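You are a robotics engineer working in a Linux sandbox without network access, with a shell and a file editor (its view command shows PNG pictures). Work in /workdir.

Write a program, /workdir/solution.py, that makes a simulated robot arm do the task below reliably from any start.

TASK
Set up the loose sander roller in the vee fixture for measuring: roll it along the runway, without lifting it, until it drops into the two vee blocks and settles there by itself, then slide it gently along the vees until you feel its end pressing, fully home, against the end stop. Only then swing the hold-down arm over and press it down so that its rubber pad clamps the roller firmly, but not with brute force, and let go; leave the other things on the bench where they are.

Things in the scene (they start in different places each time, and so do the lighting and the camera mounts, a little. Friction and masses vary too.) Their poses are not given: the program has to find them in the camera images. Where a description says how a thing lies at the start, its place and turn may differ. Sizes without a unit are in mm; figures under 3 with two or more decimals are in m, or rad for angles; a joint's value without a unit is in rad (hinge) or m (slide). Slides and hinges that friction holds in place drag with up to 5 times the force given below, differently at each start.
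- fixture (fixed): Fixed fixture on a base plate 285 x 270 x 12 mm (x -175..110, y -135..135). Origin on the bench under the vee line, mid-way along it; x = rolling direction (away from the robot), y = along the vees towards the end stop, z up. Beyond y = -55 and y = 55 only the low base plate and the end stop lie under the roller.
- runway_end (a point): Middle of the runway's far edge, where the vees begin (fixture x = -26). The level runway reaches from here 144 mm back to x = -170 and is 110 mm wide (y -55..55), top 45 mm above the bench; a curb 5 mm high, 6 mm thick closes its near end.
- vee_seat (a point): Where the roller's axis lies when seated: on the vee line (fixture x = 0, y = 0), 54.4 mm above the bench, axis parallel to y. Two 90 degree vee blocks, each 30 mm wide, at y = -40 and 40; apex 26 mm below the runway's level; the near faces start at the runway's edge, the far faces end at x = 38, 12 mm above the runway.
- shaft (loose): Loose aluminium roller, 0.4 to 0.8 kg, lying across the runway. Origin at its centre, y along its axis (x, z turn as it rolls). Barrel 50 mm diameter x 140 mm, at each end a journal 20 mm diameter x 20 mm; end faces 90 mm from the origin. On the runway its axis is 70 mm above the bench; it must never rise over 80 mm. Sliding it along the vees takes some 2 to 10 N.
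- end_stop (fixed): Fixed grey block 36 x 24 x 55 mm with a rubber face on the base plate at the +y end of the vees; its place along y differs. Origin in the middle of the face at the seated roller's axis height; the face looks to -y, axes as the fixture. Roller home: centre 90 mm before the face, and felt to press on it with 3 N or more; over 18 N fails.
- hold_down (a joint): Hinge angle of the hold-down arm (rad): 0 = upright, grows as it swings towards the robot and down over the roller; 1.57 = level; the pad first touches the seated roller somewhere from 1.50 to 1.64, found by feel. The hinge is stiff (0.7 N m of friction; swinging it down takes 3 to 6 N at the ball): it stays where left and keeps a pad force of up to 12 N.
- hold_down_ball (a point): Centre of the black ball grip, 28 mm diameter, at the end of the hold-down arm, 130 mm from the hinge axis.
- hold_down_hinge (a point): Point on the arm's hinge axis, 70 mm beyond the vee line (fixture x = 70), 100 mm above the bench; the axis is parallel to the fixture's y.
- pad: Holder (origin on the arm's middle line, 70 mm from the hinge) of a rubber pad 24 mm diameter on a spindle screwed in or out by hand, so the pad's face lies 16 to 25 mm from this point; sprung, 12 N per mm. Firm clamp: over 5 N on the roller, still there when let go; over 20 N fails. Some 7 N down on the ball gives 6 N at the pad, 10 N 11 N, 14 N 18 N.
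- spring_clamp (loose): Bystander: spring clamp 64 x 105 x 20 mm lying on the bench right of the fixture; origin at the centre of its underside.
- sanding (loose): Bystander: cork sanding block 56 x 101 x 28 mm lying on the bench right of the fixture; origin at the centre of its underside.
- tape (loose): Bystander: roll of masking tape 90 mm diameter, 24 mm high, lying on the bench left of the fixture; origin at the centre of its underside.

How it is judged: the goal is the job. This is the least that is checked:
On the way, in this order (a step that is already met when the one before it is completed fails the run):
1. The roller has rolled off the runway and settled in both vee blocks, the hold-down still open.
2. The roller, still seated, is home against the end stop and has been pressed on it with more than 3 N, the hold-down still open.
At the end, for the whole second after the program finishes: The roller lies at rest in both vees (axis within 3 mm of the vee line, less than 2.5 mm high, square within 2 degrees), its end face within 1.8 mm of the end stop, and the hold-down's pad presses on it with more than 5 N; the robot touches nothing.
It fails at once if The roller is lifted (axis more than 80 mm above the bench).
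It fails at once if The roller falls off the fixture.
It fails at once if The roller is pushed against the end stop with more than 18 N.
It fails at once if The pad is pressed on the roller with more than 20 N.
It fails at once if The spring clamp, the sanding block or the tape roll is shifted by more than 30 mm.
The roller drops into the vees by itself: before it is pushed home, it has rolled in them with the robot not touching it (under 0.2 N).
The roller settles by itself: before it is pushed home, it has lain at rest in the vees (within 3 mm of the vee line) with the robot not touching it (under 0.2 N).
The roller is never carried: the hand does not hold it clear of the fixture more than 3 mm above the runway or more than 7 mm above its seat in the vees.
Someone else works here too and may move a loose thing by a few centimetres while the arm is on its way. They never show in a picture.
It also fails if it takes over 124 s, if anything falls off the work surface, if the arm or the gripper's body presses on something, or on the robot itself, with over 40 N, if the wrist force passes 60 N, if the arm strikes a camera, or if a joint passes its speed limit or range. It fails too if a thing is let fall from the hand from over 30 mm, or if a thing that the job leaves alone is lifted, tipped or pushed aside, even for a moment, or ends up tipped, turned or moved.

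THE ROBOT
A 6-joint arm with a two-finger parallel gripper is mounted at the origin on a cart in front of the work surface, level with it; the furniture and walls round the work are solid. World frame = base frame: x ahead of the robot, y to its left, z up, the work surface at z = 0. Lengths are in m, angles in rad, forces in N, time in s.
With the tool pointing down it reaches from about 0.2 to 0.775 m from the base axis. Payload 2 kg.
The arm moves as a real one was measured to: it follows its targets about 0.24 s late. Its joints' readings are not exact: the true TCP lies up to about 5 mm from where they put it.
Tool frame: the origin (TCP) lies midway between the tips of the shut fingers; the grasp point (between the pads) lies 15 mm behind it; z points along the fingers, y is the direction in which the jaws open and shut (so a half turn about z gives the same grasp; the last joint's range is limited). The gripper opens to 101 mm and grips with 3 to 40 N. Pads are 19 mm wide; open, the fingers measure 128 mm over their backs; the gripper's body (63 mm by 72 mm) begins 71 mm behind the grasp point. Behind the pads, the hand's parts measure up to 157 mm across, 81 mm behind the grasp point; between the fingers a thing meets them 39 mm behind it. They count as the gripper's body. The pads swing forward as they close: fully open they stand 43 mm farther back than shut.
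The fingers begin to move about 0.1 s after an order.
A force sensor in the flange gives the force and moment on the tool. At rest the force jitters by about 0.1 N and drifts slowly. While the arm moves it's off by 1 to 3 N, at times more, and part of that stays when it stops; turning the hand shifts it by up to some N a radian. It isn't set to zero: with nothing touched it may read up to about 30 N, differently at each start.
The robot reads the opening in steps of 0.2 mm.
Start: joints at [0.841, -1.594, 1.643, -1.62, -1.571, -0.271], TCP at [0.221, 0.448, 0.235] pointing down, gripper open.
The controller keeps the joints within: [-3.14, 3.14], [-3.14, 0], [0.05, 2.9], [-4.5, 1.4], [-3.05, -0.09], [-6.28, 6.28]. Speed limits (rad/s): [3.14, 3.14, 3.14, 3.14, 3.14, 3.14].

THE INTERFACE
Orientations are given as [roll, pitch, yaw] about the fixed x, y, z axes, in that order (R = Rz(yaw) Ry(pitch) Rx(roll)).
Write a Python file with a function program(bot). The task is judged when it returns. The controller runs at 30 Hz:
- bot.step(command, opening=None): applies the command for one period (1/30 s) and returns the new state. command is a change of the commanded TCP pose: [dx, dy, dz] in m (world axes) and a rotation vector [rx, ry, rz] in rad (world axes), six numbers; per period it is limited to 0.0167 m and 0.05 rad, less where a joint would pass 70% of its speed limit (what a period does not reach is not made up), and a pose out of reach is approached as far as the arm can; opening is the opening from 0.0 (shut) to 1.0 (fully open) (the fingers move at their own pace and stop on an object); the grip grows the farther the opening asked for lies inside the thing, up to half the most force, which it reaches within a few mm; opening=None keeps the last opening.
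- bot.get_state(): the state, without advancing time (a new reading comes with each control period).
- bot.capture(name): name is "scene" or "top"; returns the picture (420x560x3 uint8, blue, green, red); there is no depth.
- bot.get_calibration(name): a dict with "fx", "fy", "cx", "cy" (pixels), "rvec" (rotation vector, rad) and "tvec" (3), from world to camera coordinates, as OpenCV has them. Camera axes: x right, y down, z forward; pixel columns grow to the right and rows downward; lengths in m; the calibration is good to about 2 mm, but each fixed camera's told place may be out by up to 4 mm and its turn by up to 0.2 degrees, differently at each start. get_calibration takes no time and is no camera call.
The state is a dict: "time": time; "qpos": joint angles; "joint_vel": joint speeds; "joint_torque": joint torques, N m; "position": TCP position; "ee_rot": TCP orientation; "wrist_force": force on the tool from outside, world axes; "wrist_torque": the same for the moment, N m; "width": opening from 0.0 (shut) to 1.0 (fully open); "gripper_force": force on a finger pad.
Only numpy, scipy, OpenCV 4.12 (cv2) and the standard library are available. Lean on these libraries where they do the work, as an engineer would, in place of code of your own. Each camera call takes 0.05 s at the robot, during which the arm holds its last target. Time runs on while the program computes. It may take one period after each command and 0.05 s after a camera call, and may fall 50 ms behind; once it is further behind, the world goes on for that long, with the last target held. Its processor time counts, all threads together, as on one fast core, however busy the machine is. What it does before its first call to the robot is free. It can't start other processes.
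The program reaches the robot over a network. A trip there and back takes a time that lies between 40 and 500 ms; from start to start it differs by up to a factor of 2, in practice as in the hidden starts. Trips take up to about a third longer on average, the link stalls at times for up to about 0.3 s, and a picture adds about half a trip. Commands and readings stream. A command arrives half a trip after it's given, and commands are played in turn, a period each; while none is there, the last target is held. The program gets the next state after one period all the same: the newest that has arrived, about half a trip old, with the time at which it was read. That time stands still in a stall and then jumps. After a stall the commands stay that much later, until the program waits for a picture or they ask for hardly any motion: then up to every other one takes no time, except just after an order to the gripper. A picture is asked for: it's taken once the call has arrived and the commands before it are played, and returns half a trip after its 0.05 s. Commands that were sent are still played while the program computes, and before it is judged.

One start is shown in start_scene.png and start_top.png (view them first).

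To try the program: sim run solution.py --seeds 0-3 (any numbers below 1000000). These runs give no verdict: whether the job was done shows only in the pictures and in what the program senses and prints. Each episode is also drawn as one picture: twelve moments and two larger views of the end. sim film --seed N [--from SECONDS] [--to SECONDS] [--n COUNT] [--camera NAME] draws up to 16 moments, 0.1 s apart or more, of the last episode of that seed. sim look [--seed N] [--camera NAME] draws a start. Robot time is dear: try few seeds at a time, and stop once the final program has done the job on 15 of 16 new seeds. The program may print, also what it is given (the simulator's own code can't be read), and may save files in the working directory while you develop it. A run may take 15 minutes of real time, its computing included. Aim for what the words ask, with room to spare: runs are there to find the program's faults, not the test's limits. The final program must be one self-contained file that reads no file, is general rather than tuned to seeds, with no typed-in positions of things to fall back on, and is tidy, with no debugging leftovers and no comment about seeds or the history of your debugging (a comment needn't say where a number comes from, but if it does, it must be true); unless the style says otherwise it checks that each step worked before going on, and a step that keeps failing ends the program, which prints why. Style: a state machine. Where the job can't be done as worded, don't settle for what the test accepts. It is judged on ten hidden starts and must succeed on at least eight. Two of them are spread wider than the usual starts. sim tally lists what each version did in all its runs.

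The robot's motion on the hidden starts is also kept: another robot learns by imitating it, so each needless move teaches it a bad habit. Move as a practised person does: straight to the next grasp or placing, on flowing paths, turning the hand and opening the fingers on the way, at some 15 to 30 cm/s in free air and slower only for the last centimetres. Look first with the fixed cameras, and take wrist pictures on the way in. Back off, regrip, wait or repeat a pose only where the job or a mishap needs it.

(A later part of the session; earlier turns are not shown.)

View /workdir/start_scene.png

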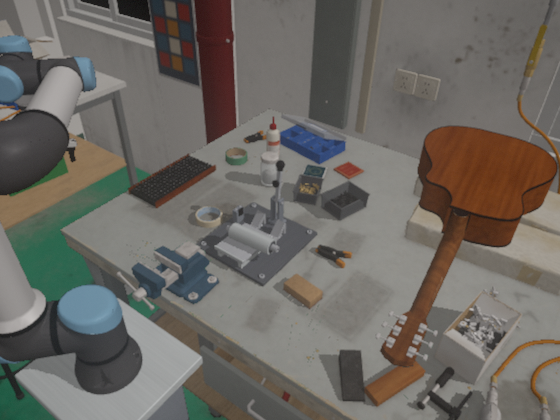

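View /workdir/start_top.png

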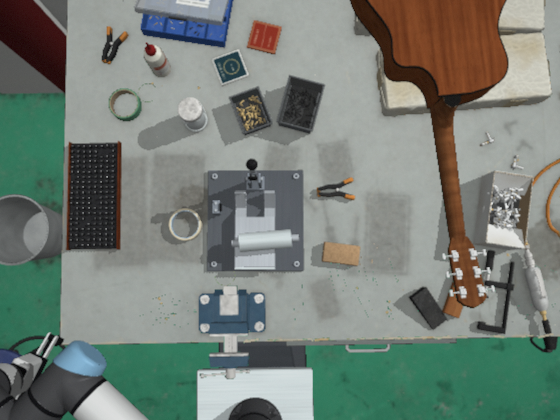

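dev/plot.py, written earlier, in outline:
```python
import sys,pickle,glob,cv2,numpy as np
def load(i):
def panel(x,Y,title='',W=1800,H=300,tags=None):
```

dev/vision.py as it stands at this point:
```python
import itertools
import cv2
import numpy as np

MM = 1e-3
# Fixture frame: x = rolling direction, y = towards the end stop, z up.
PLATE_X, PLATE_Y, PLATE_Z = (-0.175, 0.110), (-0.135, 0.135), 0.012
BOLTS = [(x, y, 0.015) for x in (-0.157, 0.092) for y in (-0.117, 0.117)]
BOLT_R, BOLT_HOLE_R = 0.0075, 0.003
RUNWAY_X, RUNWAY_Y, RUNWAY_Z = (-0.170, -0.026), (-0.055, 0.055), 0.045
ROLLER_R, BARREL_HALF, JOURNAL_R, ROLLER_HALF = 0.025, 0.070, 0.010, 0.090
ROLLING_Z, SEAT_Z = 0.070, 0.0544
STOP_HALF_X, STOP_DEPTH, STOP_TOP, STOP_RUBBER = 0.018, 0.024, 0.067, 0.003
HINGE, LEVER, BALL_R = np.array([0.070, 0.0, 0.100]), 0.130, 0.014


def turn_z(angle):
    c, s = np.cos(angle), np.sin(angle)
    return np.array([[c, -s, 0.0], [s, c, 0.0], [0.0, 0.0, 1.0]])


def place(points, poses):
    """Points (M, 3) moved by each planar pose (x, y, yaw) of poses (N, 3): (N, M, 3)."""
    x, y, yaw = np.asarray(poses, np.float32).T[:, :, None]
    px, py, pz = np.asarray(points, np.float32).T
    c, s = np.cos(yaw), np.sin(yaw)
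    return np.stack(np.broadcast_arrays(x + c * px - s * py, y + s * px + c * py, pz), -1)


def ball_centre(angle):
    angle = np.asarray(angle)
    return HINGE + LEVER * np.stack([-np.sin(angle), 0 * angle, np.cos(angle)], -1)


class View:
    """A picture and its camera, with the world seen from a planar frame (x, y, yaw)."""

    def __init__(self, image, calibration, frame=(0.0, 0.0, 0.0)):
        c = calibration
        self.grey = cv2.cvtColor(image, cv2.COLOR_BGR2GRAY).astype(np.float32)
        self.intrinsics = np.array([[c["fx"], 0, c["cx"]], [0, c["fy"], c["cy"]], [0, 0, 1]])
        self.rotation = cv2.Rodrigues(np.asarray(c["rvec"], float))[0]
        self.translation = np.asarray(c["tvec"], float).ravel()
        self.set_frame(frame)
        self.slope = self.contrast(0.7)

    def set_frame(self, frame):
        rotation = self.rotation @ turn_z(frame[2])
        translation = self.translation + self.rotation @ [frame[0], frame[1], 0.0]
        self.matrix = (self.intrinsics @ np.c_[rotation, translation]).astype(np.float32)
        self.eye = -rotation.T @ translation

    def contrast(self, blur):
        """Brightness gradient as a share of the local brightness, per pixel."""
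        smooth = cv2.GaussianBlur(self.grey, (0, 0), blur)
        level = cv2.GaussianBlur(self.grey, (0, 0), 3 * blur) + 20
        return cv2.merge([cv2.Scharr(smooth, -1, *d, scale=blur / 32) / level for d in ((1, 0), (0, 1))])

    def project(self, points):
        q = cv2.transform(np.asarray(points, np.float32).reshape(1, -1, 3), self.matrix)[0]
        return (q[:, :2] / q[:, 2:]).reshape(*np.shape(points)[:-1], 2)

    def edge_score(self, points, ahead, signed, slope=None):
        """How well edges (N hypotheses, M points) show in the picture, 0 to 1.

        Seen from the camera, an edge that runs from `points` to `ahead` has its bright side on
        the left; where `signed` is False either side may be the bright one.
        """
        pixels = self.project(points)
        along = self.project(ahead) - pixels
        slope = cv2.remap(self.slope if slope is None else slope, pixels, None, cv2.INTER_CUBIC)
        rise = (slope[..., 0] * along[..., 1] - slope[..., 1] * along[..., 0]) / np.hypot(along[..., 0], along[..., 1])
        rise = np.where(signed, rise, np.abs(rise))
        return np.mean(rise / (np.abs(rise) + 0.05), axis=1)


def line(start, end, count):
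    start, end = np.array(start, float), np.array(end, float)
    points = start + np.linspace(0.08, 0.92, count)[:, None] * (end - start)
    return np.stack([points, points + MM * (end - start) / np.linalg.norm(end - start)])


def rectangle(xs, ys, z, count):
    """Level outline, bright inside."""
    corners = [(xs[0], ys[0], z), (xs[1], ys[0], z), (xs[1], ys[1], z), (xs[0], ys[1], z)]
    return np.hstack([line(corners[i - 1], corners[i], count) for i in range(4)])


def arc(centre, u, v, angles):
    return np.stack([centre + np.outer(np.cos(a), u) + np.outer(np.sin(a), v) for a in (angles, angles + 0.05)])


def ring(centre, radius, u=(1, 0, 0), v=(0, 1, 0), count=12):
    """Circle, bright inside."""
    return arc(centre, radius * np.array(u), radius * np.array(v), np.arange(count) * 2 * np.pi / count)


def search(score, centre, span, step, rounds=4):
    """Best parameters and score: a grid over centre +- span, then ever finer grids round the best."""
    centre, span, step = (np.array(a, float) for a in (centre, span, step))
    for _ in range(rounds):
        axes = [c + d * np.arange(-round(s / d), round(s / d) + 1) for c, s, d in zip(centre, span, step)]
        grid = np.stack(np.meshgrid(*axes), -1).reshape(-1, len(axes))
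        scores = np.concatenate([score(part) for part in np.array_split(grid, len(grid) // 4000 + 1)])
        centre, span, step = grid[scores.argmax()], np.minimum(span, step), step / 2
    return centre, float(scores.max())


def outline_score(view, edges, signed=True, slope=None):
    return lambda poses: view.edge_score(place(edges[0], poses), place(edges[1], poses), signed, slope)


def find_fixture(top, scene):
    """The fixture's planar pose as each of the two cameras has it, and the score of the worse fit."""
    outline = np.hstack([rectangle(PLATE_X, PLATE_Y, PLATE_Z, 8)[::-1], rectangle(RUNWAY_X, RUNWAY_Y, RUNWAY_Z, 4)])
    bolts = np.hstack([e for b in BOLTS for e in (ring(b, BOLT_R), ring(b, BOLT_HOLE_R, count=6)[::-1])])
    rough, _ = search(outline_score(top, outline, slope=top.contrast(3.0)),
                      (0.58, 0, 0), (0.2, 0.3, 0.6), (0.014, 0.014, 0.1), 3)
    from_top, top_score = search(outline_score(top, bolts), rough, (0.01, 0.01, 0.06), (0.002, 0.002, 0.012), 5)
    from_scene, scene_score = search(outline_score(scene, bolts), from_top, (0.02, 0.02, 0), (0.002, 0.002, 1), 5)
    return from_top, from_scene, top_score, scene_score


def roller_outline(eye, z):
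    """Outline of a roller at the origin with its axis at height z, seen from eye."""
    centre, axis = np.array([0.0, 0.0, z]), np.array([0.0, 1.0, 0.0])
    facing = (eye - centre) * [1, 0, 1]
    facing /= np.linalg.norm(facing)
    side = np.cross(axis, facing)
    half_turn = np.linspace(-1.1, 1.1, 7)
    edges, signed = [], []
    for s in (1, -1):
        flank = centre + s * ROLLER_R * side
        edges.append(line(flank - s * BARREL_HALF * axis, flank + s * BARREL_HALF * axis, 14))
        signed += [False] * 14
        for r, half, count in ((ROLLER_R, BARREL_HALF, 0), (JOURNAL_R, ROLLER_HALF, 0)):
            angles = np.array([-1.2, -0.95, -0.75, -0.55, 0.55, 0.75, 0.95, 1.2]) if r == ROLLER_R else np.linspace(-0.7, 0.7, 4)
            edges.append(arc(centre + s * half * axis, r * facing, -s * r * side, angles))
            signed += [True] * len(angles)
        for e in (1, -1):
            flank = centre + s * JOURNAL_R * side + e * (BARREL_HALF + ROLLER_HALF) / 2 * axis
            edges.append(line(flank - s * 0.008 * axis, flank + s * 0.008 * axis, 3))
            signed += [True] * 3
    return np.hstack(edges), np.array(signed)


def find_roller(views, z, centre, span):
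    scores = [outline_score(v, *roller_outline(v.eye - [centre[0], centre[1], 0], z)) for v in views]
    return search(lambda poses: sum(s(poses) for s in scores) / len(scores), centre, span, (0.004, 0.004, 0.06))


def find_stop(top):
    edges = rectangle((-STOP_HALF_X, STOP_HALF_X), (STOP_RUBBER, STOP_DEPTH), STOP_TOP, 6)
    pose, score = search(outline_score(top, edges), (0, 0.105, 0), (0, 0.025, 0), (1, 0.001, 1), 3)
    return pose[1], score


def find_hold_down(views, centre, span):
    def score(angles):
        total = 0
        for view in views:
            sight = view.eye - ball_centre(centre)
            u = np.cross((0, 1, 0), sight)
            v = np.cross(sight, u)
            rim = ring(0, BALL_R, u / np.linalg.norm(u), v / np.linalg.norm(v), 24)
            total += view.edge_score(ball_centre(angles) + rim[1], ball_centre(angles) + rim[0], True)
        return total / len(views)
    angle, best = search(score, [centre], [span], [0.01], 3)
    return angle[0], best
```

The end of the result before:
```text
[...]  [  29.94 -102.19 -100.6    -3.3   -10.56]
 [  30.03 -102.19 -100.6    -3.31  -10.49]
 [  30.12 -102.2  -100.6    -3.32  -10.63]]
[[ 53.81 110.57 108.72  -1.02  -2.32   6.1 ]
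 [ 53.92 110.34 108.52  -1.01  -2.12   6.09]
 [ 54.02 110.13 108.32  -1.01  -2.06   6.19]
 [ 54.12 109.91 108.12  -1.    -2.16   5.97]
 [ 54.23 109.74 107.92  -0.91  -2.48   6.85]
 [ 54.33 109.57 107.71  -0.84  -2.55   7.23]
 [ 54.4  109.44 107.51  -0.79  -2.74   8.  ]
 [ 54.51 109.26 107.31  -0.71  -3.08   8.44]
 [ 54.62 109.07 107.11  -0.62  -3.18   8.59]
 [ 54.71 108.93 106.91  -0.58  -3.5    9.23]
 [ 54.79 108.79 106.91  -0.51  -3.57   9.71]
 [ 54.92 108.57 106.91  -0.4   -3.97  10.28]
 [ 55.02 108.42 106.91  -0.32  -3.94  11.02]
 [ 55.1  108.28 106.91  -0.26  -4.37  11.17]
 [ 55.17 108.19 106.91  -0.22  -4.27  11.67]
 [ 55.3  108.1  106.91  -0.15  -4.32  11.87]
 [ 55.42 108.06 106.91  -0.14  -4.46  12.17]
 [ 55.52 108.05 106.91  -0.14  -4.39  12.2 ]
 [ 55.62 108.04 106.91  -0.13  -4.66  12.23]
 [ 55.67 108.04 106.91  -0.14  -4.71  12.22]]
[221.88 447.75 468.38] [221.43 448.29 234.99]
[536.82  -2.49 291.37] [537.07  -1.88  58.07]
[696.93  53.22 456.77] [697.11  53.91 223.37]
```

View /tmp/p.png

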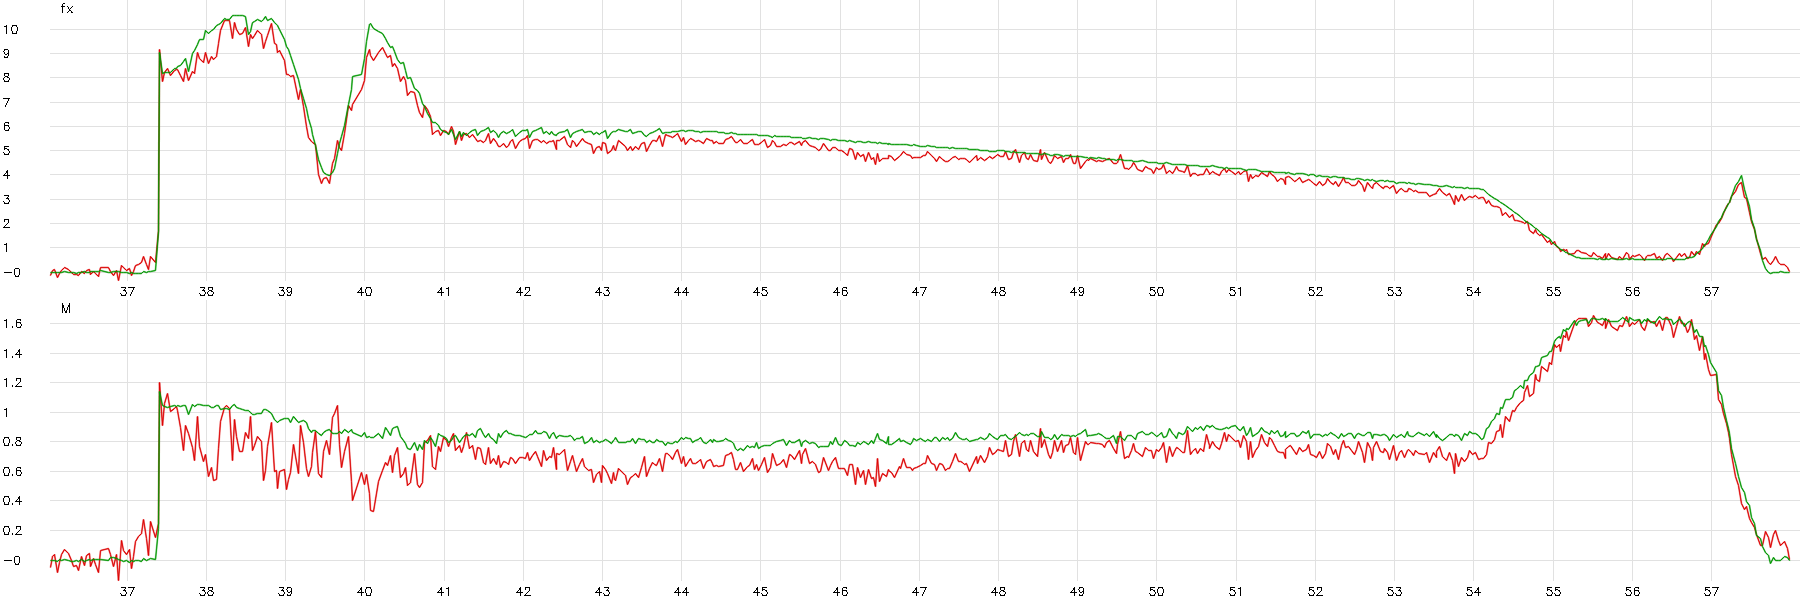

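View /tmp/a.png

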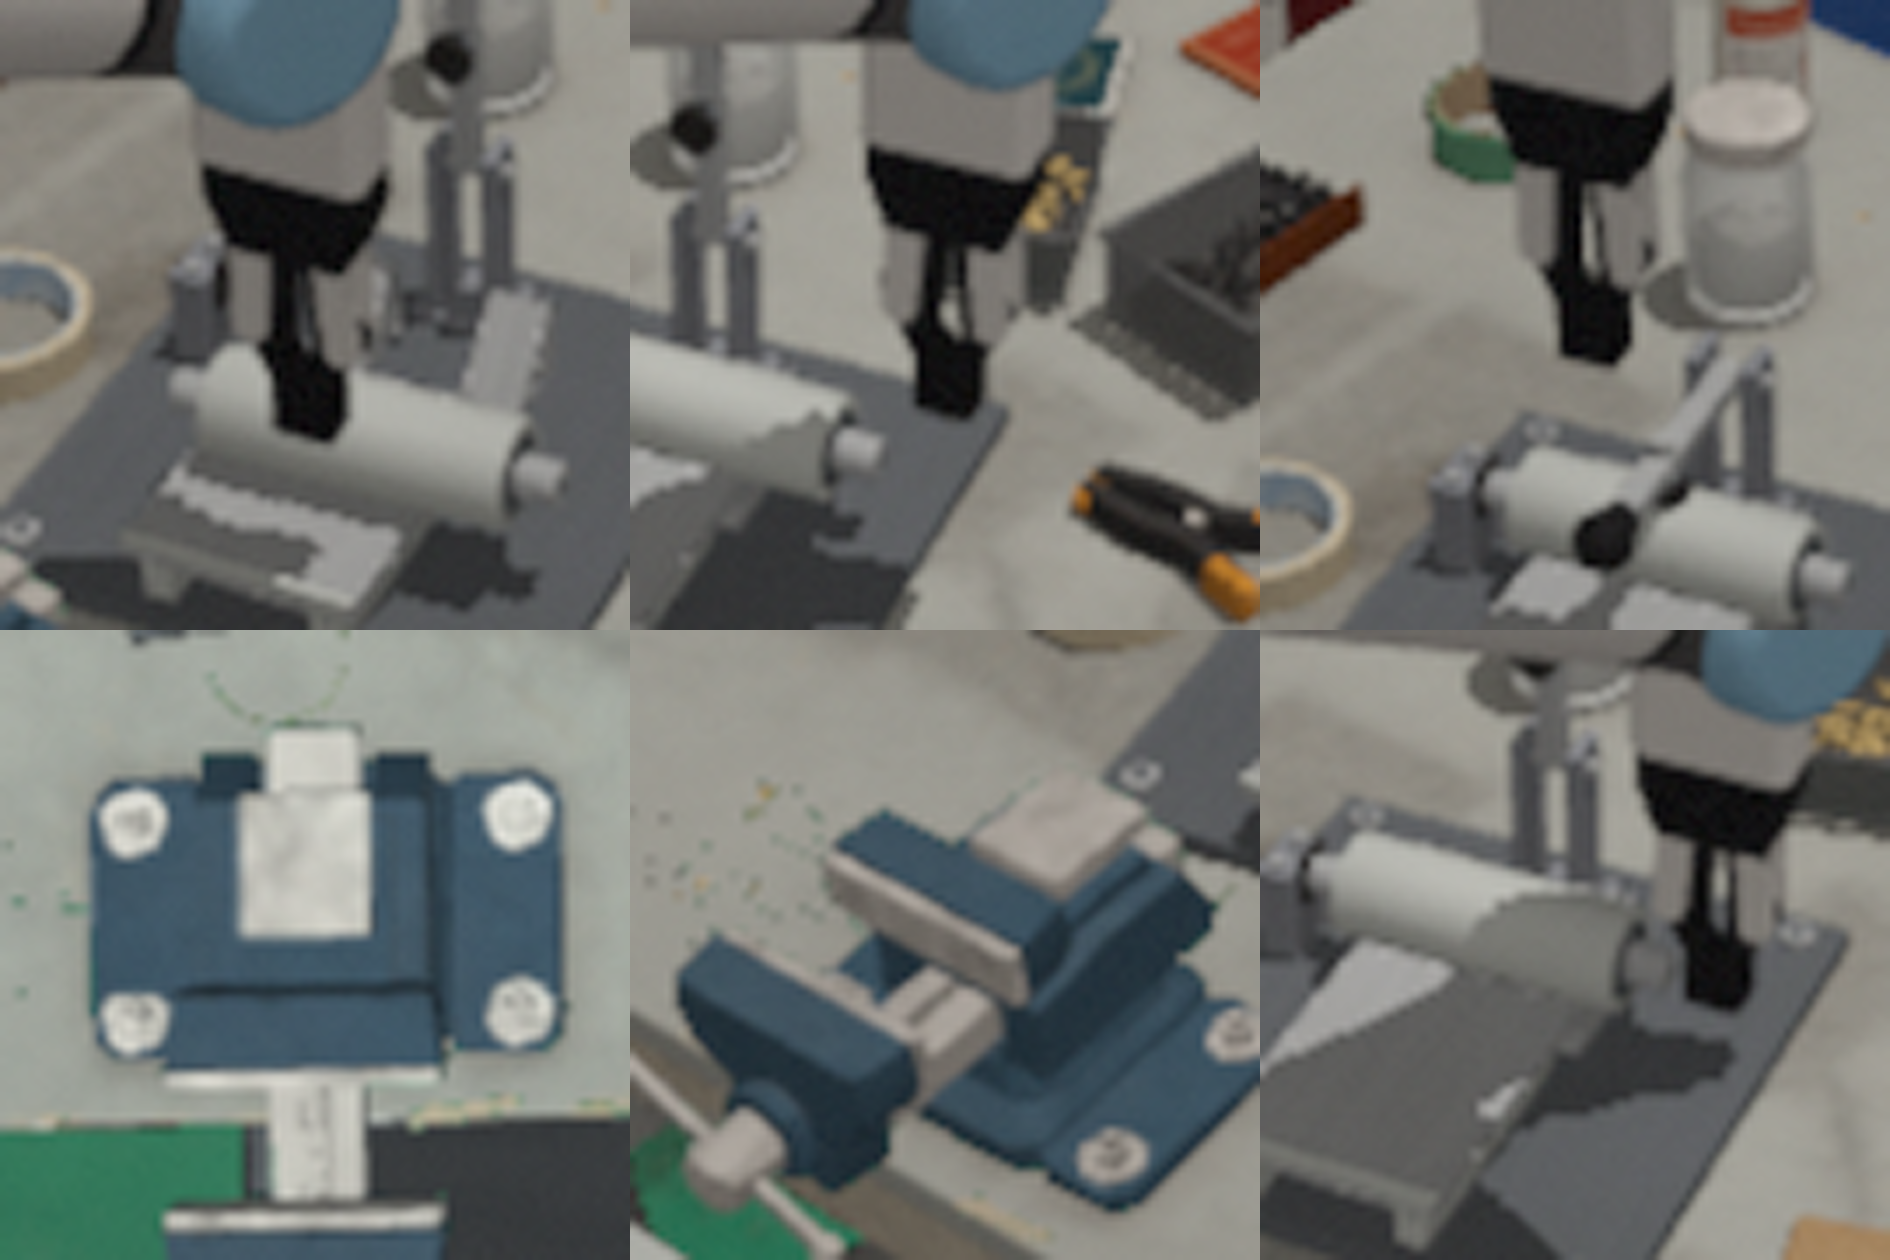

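```bash
cd /workdir/dev; cat > an2.py <<'E'
from plot import *
from vision import *
np.set_printoptions(precision=3,suppress=True)
d=load(0);V=[View(p[2],p[3]) for p in d['pics'][:2]]
def tri(a,b):
    a=np.array([180+a[0]/7-.5,270+(a[1]-630)/7-.5]);b=np.array([130+(b[0]-630)/7-.5,225+(b[1]-630)/7-.5])
    X=cv2.triangulatePoints(V[0].matrix.astype(float),V[1].matrix.astype(float),a,b);return (X[:3]/X[3]).ravel()
print('anvil far right',tri((370,793),(1150,820)),'anvil near right',tri((370,938),(1058,885)),'slide end',tri((360,728),(1180,840)),'jaw',tri((440,1080),(1022,965)))
v=V[0];v.set_frame(find_fixture(*V)[0])
E
python3 an2.py
```

```text
anvil far right [0.36  0.039 0.095] anvil near right [0.308 0.039 0.101] slide end [0.382 0.045 0.063] jaw [0.259 0.012 0.115]
```

```bash
cd /workdir; python3 - <<'E'
s=open('dev/vision.py').read()
a=s.index('    def edge_score');b=s.index('def line(')
s=s[:a]+'''    def edge_score(self, points, ahead, weights=1.0, slope=None):
        """How well the edges of each of N hypotheses (N, M, 3) show in the picture, up to 1.

        Seen from the camera, an edge running from `points` to `ahead` is bright on its left
        (on its right where the weight is negative).
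        """
        pixels = self.project(points)
        du, dv = np.moveaxis(self.project(ahead) - pixels, -1, 0)
        slope = cv2.remap(self.slope if slope is None else slope, pixels, None, cv2.INTER_CUBIC)
        rise = (slope[..., 0] * dv - slope[..., 1] * du) / np.hypot(du, dv)
        return np.mean(weights * rise / (np.abs(rise) + 0.05), axis=1)


'''+s[b:]
a=s.index('def outline_score');b=s.index('def find_fixture')
s=s[:a]+'''def outline_score(view, edges, slope=None):
    return lambda poses: view.edge_score(place(edges[0], poses), place(edges[1], poses), slope=slope)


'''+s[b:]
a=s.index('def roller_outline');b=s.index('def find_stop')
s=s[:a]+'''def roller_outline(eye, z):
    """Edges of a roller at the origin, its axis at height z, seen from eye; and which are flanks."""
    centre, axis = np.array([0.0, 0.0, z]), np.array([0.0, 1.0, 0.0])
    facing = (eye - centre) * [1, 0, 1]
    facing /= np.linalg.norm(facing)
    side = np.cross(axis, facing)
    shoulder = np.array([-1.2, -0.95, -0.75, -0.55, 0.55, 0.75, 0.95, 1.2])
    flanks, ends = [], []
    for s in (1, -1):
        for radius, middle, half, count in ((ROLLER_R, 0, BARREL_HALF, 14), (JOURNAL_R, 0.08, 0.008, 3), (JOURNAL_R, -0.08, 0.008, 3)):
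            point = centre + s * radius * side + middle * axis
            flanks.append(line(point - s * half * axis, point + s * half * axis, count))
        for radius, half, angles in ((ROLLER_R, BARREL_HALF, shoulder), (JOURNAL_R, ROLLER_HALF, np.linspace(-0.7, 0.7, 4))):
            ends.append(arc(centre + s * half * axis, radius * facing, -s * radius * side, angles))
    edges = np.hstack(flanks + ends)
    return edges, np.arange(edges.shape[1]) < np.hstack(flanks).shape[1]


def find_roller(views, z, centre, span):
    outlines = [roller_outline(v.eye - [centre[0], centre[1], 0], z) for v in views]
    def score(poses):
        total = 0
        for view, (edges, flank) in zip(views, outlines):
            points = place(edges[0], poses)
            rays = points - view.eye.astype(np.float32)
            x, y, _ = np.moveaxis(points + rays * (RUNWAY_Z - points[..., 2:]) / rays[..., 2:], -1, 0)
            on_runway = (RUNWAY_X[0] < x) & (x < RUNWAY_X[1]) & (RUNWAY_Y[0] < y) & (y < RUNWAY_Y[1])
            total += view.edge_score(points, place(edges[1], poses), np.where(on_runway, -0.5 * flank, 1.0))
        return total / len(views)
    return search(score, centre, span, (0.004, 0.004, 0.06))


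'''+s[b:]
s=s.replace("ball_centre(angles) + rim[0], True)","ball_centre(angles) + rim[0])")
open('dev/vision.py','w').write(s)
E
python3 dev/t1.py | cut -c40-200; cat > dev/t2.py <<'E'
from plot import *
from vision import *
np.set_printoptions(precision=1,suppress=True)
d=load(0);P=d['pics'];a,b,_,_=find_fixture(View(*P[0][2:]),View(*P[1][2:]))
for i,p in enumerate(P):
    v=View(p[2],p[3],a if p[0]=='top' else b)
    r,s=find_roller([v],ROLLING_Z,(-.095,-.01,0),(.06,.05,.24));r2,s2=find_roller([v],SEAT_Z,(0,-.01,0),(0,.05,0));r3,s3=find_roller([v],SEAT_Z,(0,-.01,0),(.012,.05,.12))
    print(i,p[0],r*1e3,round(s,2),r2*1e3,round(s2,2),r3*1e3,round(s3,2))
E
cd dev; python3 t2.py
```

View /tmp/a.png

```text
 0.21 roller [-107.   -33.5   15. ] 0.41 [('[-0.5  0.5 -7.5]', 0.47), ('[ 0.5 -2.   0. ]', 0.37)] stop 95.2 0.70 hd -0.087 0.80 [-8.5 83.  -8.8 76.3] t 0.15 0.08
3 roller [-102.5  -23.   -22.5] 0.38 [('[-0.5  1.  -7.5]', 0.44), ('[ 2.5  0.5 -7.5]', 0.34)] stop 91.2 0.71 hd 0.050 0.74 [ 4.2 79.8  6.8 69.4] t 0.06 0.07
22 roller [-93.  -26.5  52.5] 0.35 [('[-0.5  0.5  0. ]', 0.42), ('[  4.  -1. -45.]', 0.41)] stop 89.5 0.63 hd 0.058 0.81 [ 5.3 82.3  7.8 81.1] t 0.06 0.07
 0.29 roller [-79. -27.  75.] 0.38 [('[-1.5  1.5 -7.5]', 0.47), ('[  3.  -2. -60.]', 0.42)] stop 98.5 0.69 hd -0.145 0.73 [-14.   83.1 -15.   62.8] t 0.06 0.07
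 roller [-97.  -23.5 -82.5] 0.40 [('[ 0.   0.5 -7.5]', 0.44), ('[ 0.5 -0.5 15. ]', 0.38)] stop 94.0 0.68 hd 0.168 0.74 [17.  73.5 16.2 75.2] t 0.06 0.07
 roller [-107.5  -38.    30. ] 0.41 [('[ 0.   0.5 -7.5]', 0.46), ('[ 0.  -1.   7.5]', 0.37)] stop 88.5 0.67 hd -0.050 0.80 [-5.5 82.  -3.8 79.7] t 0.06 0.07
.20 roller [-101.5  -18.    90. ] 0.40 [('[ -0.5  -1.  -22.5]', 0.56), ('[ -15.5   -2.5 -255. ]', 0.29)] stop 88.5 0.72 hd 0.030 0.79 [ 2.8 82.   3.2 76.3] t 0.0
 0.22 roller [-76.  -20.  -37.5] 0.45 [('[-0.5  0.   0. ]', 0.54), ('[ 3.5  0.5 -7.5]', 0.41)] stop 96.2 0.70 hd -0.037 0.79 [-4.  81.6 -3.8 75.7] t 0.06 0.07
0 top [-93.5 -26.   52.5] 0.42 [  0. -19.   0.] 0.02 [16.  15.5 -7.5] 0.27
1 scene [-89.  -27.5   7.5] 0.41 [ 0. -3.  0.] 0.2 [ -2.5  -4.  -45. ] 0.21
2 top [-92.5 -26.5  52.5] 0.4 [  0.  -19.5   0. ] 0.01 [ 16.5  16.  -15. ] 0.27
3 scene [-89.  -27.   22.5] 0.39 [  0.  -39.5   0. ] 0.25 [  0.5 -39.5   7.5] 0.26
4 top [-146.   -18.    22.5] 0.26 [  0.  -19.5   0. ] 0.29 [ -1.5  15.  105. ] 0.37
5 scene [ -28.   -17.  -142.5] 0.33 [  0. -24.   0.] 0.52 [ -1.5 -24.5   7.5] 0.53
6 top [-146.  -18.  -15.] 0.2 [ 0. 17.  0.] 0.23 [ -6.    0.5 -75. ] 0.41
7 scene [-28. -13. -90.] 0.34 [ 0. -1.  0.] 0.45 [ 1.   0.5 37.5] 0.51
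8 top [-83.   12.5 -45. ] 0.2 [0. 1. 0.] 0.25 [-12.5   0.5 165. ] 0.31
9 scene [ -36.   -8. -285.] 0.3 [ 0.  -0.5  0. ] 0.52 [-1.  0. 15.] 0.52
```

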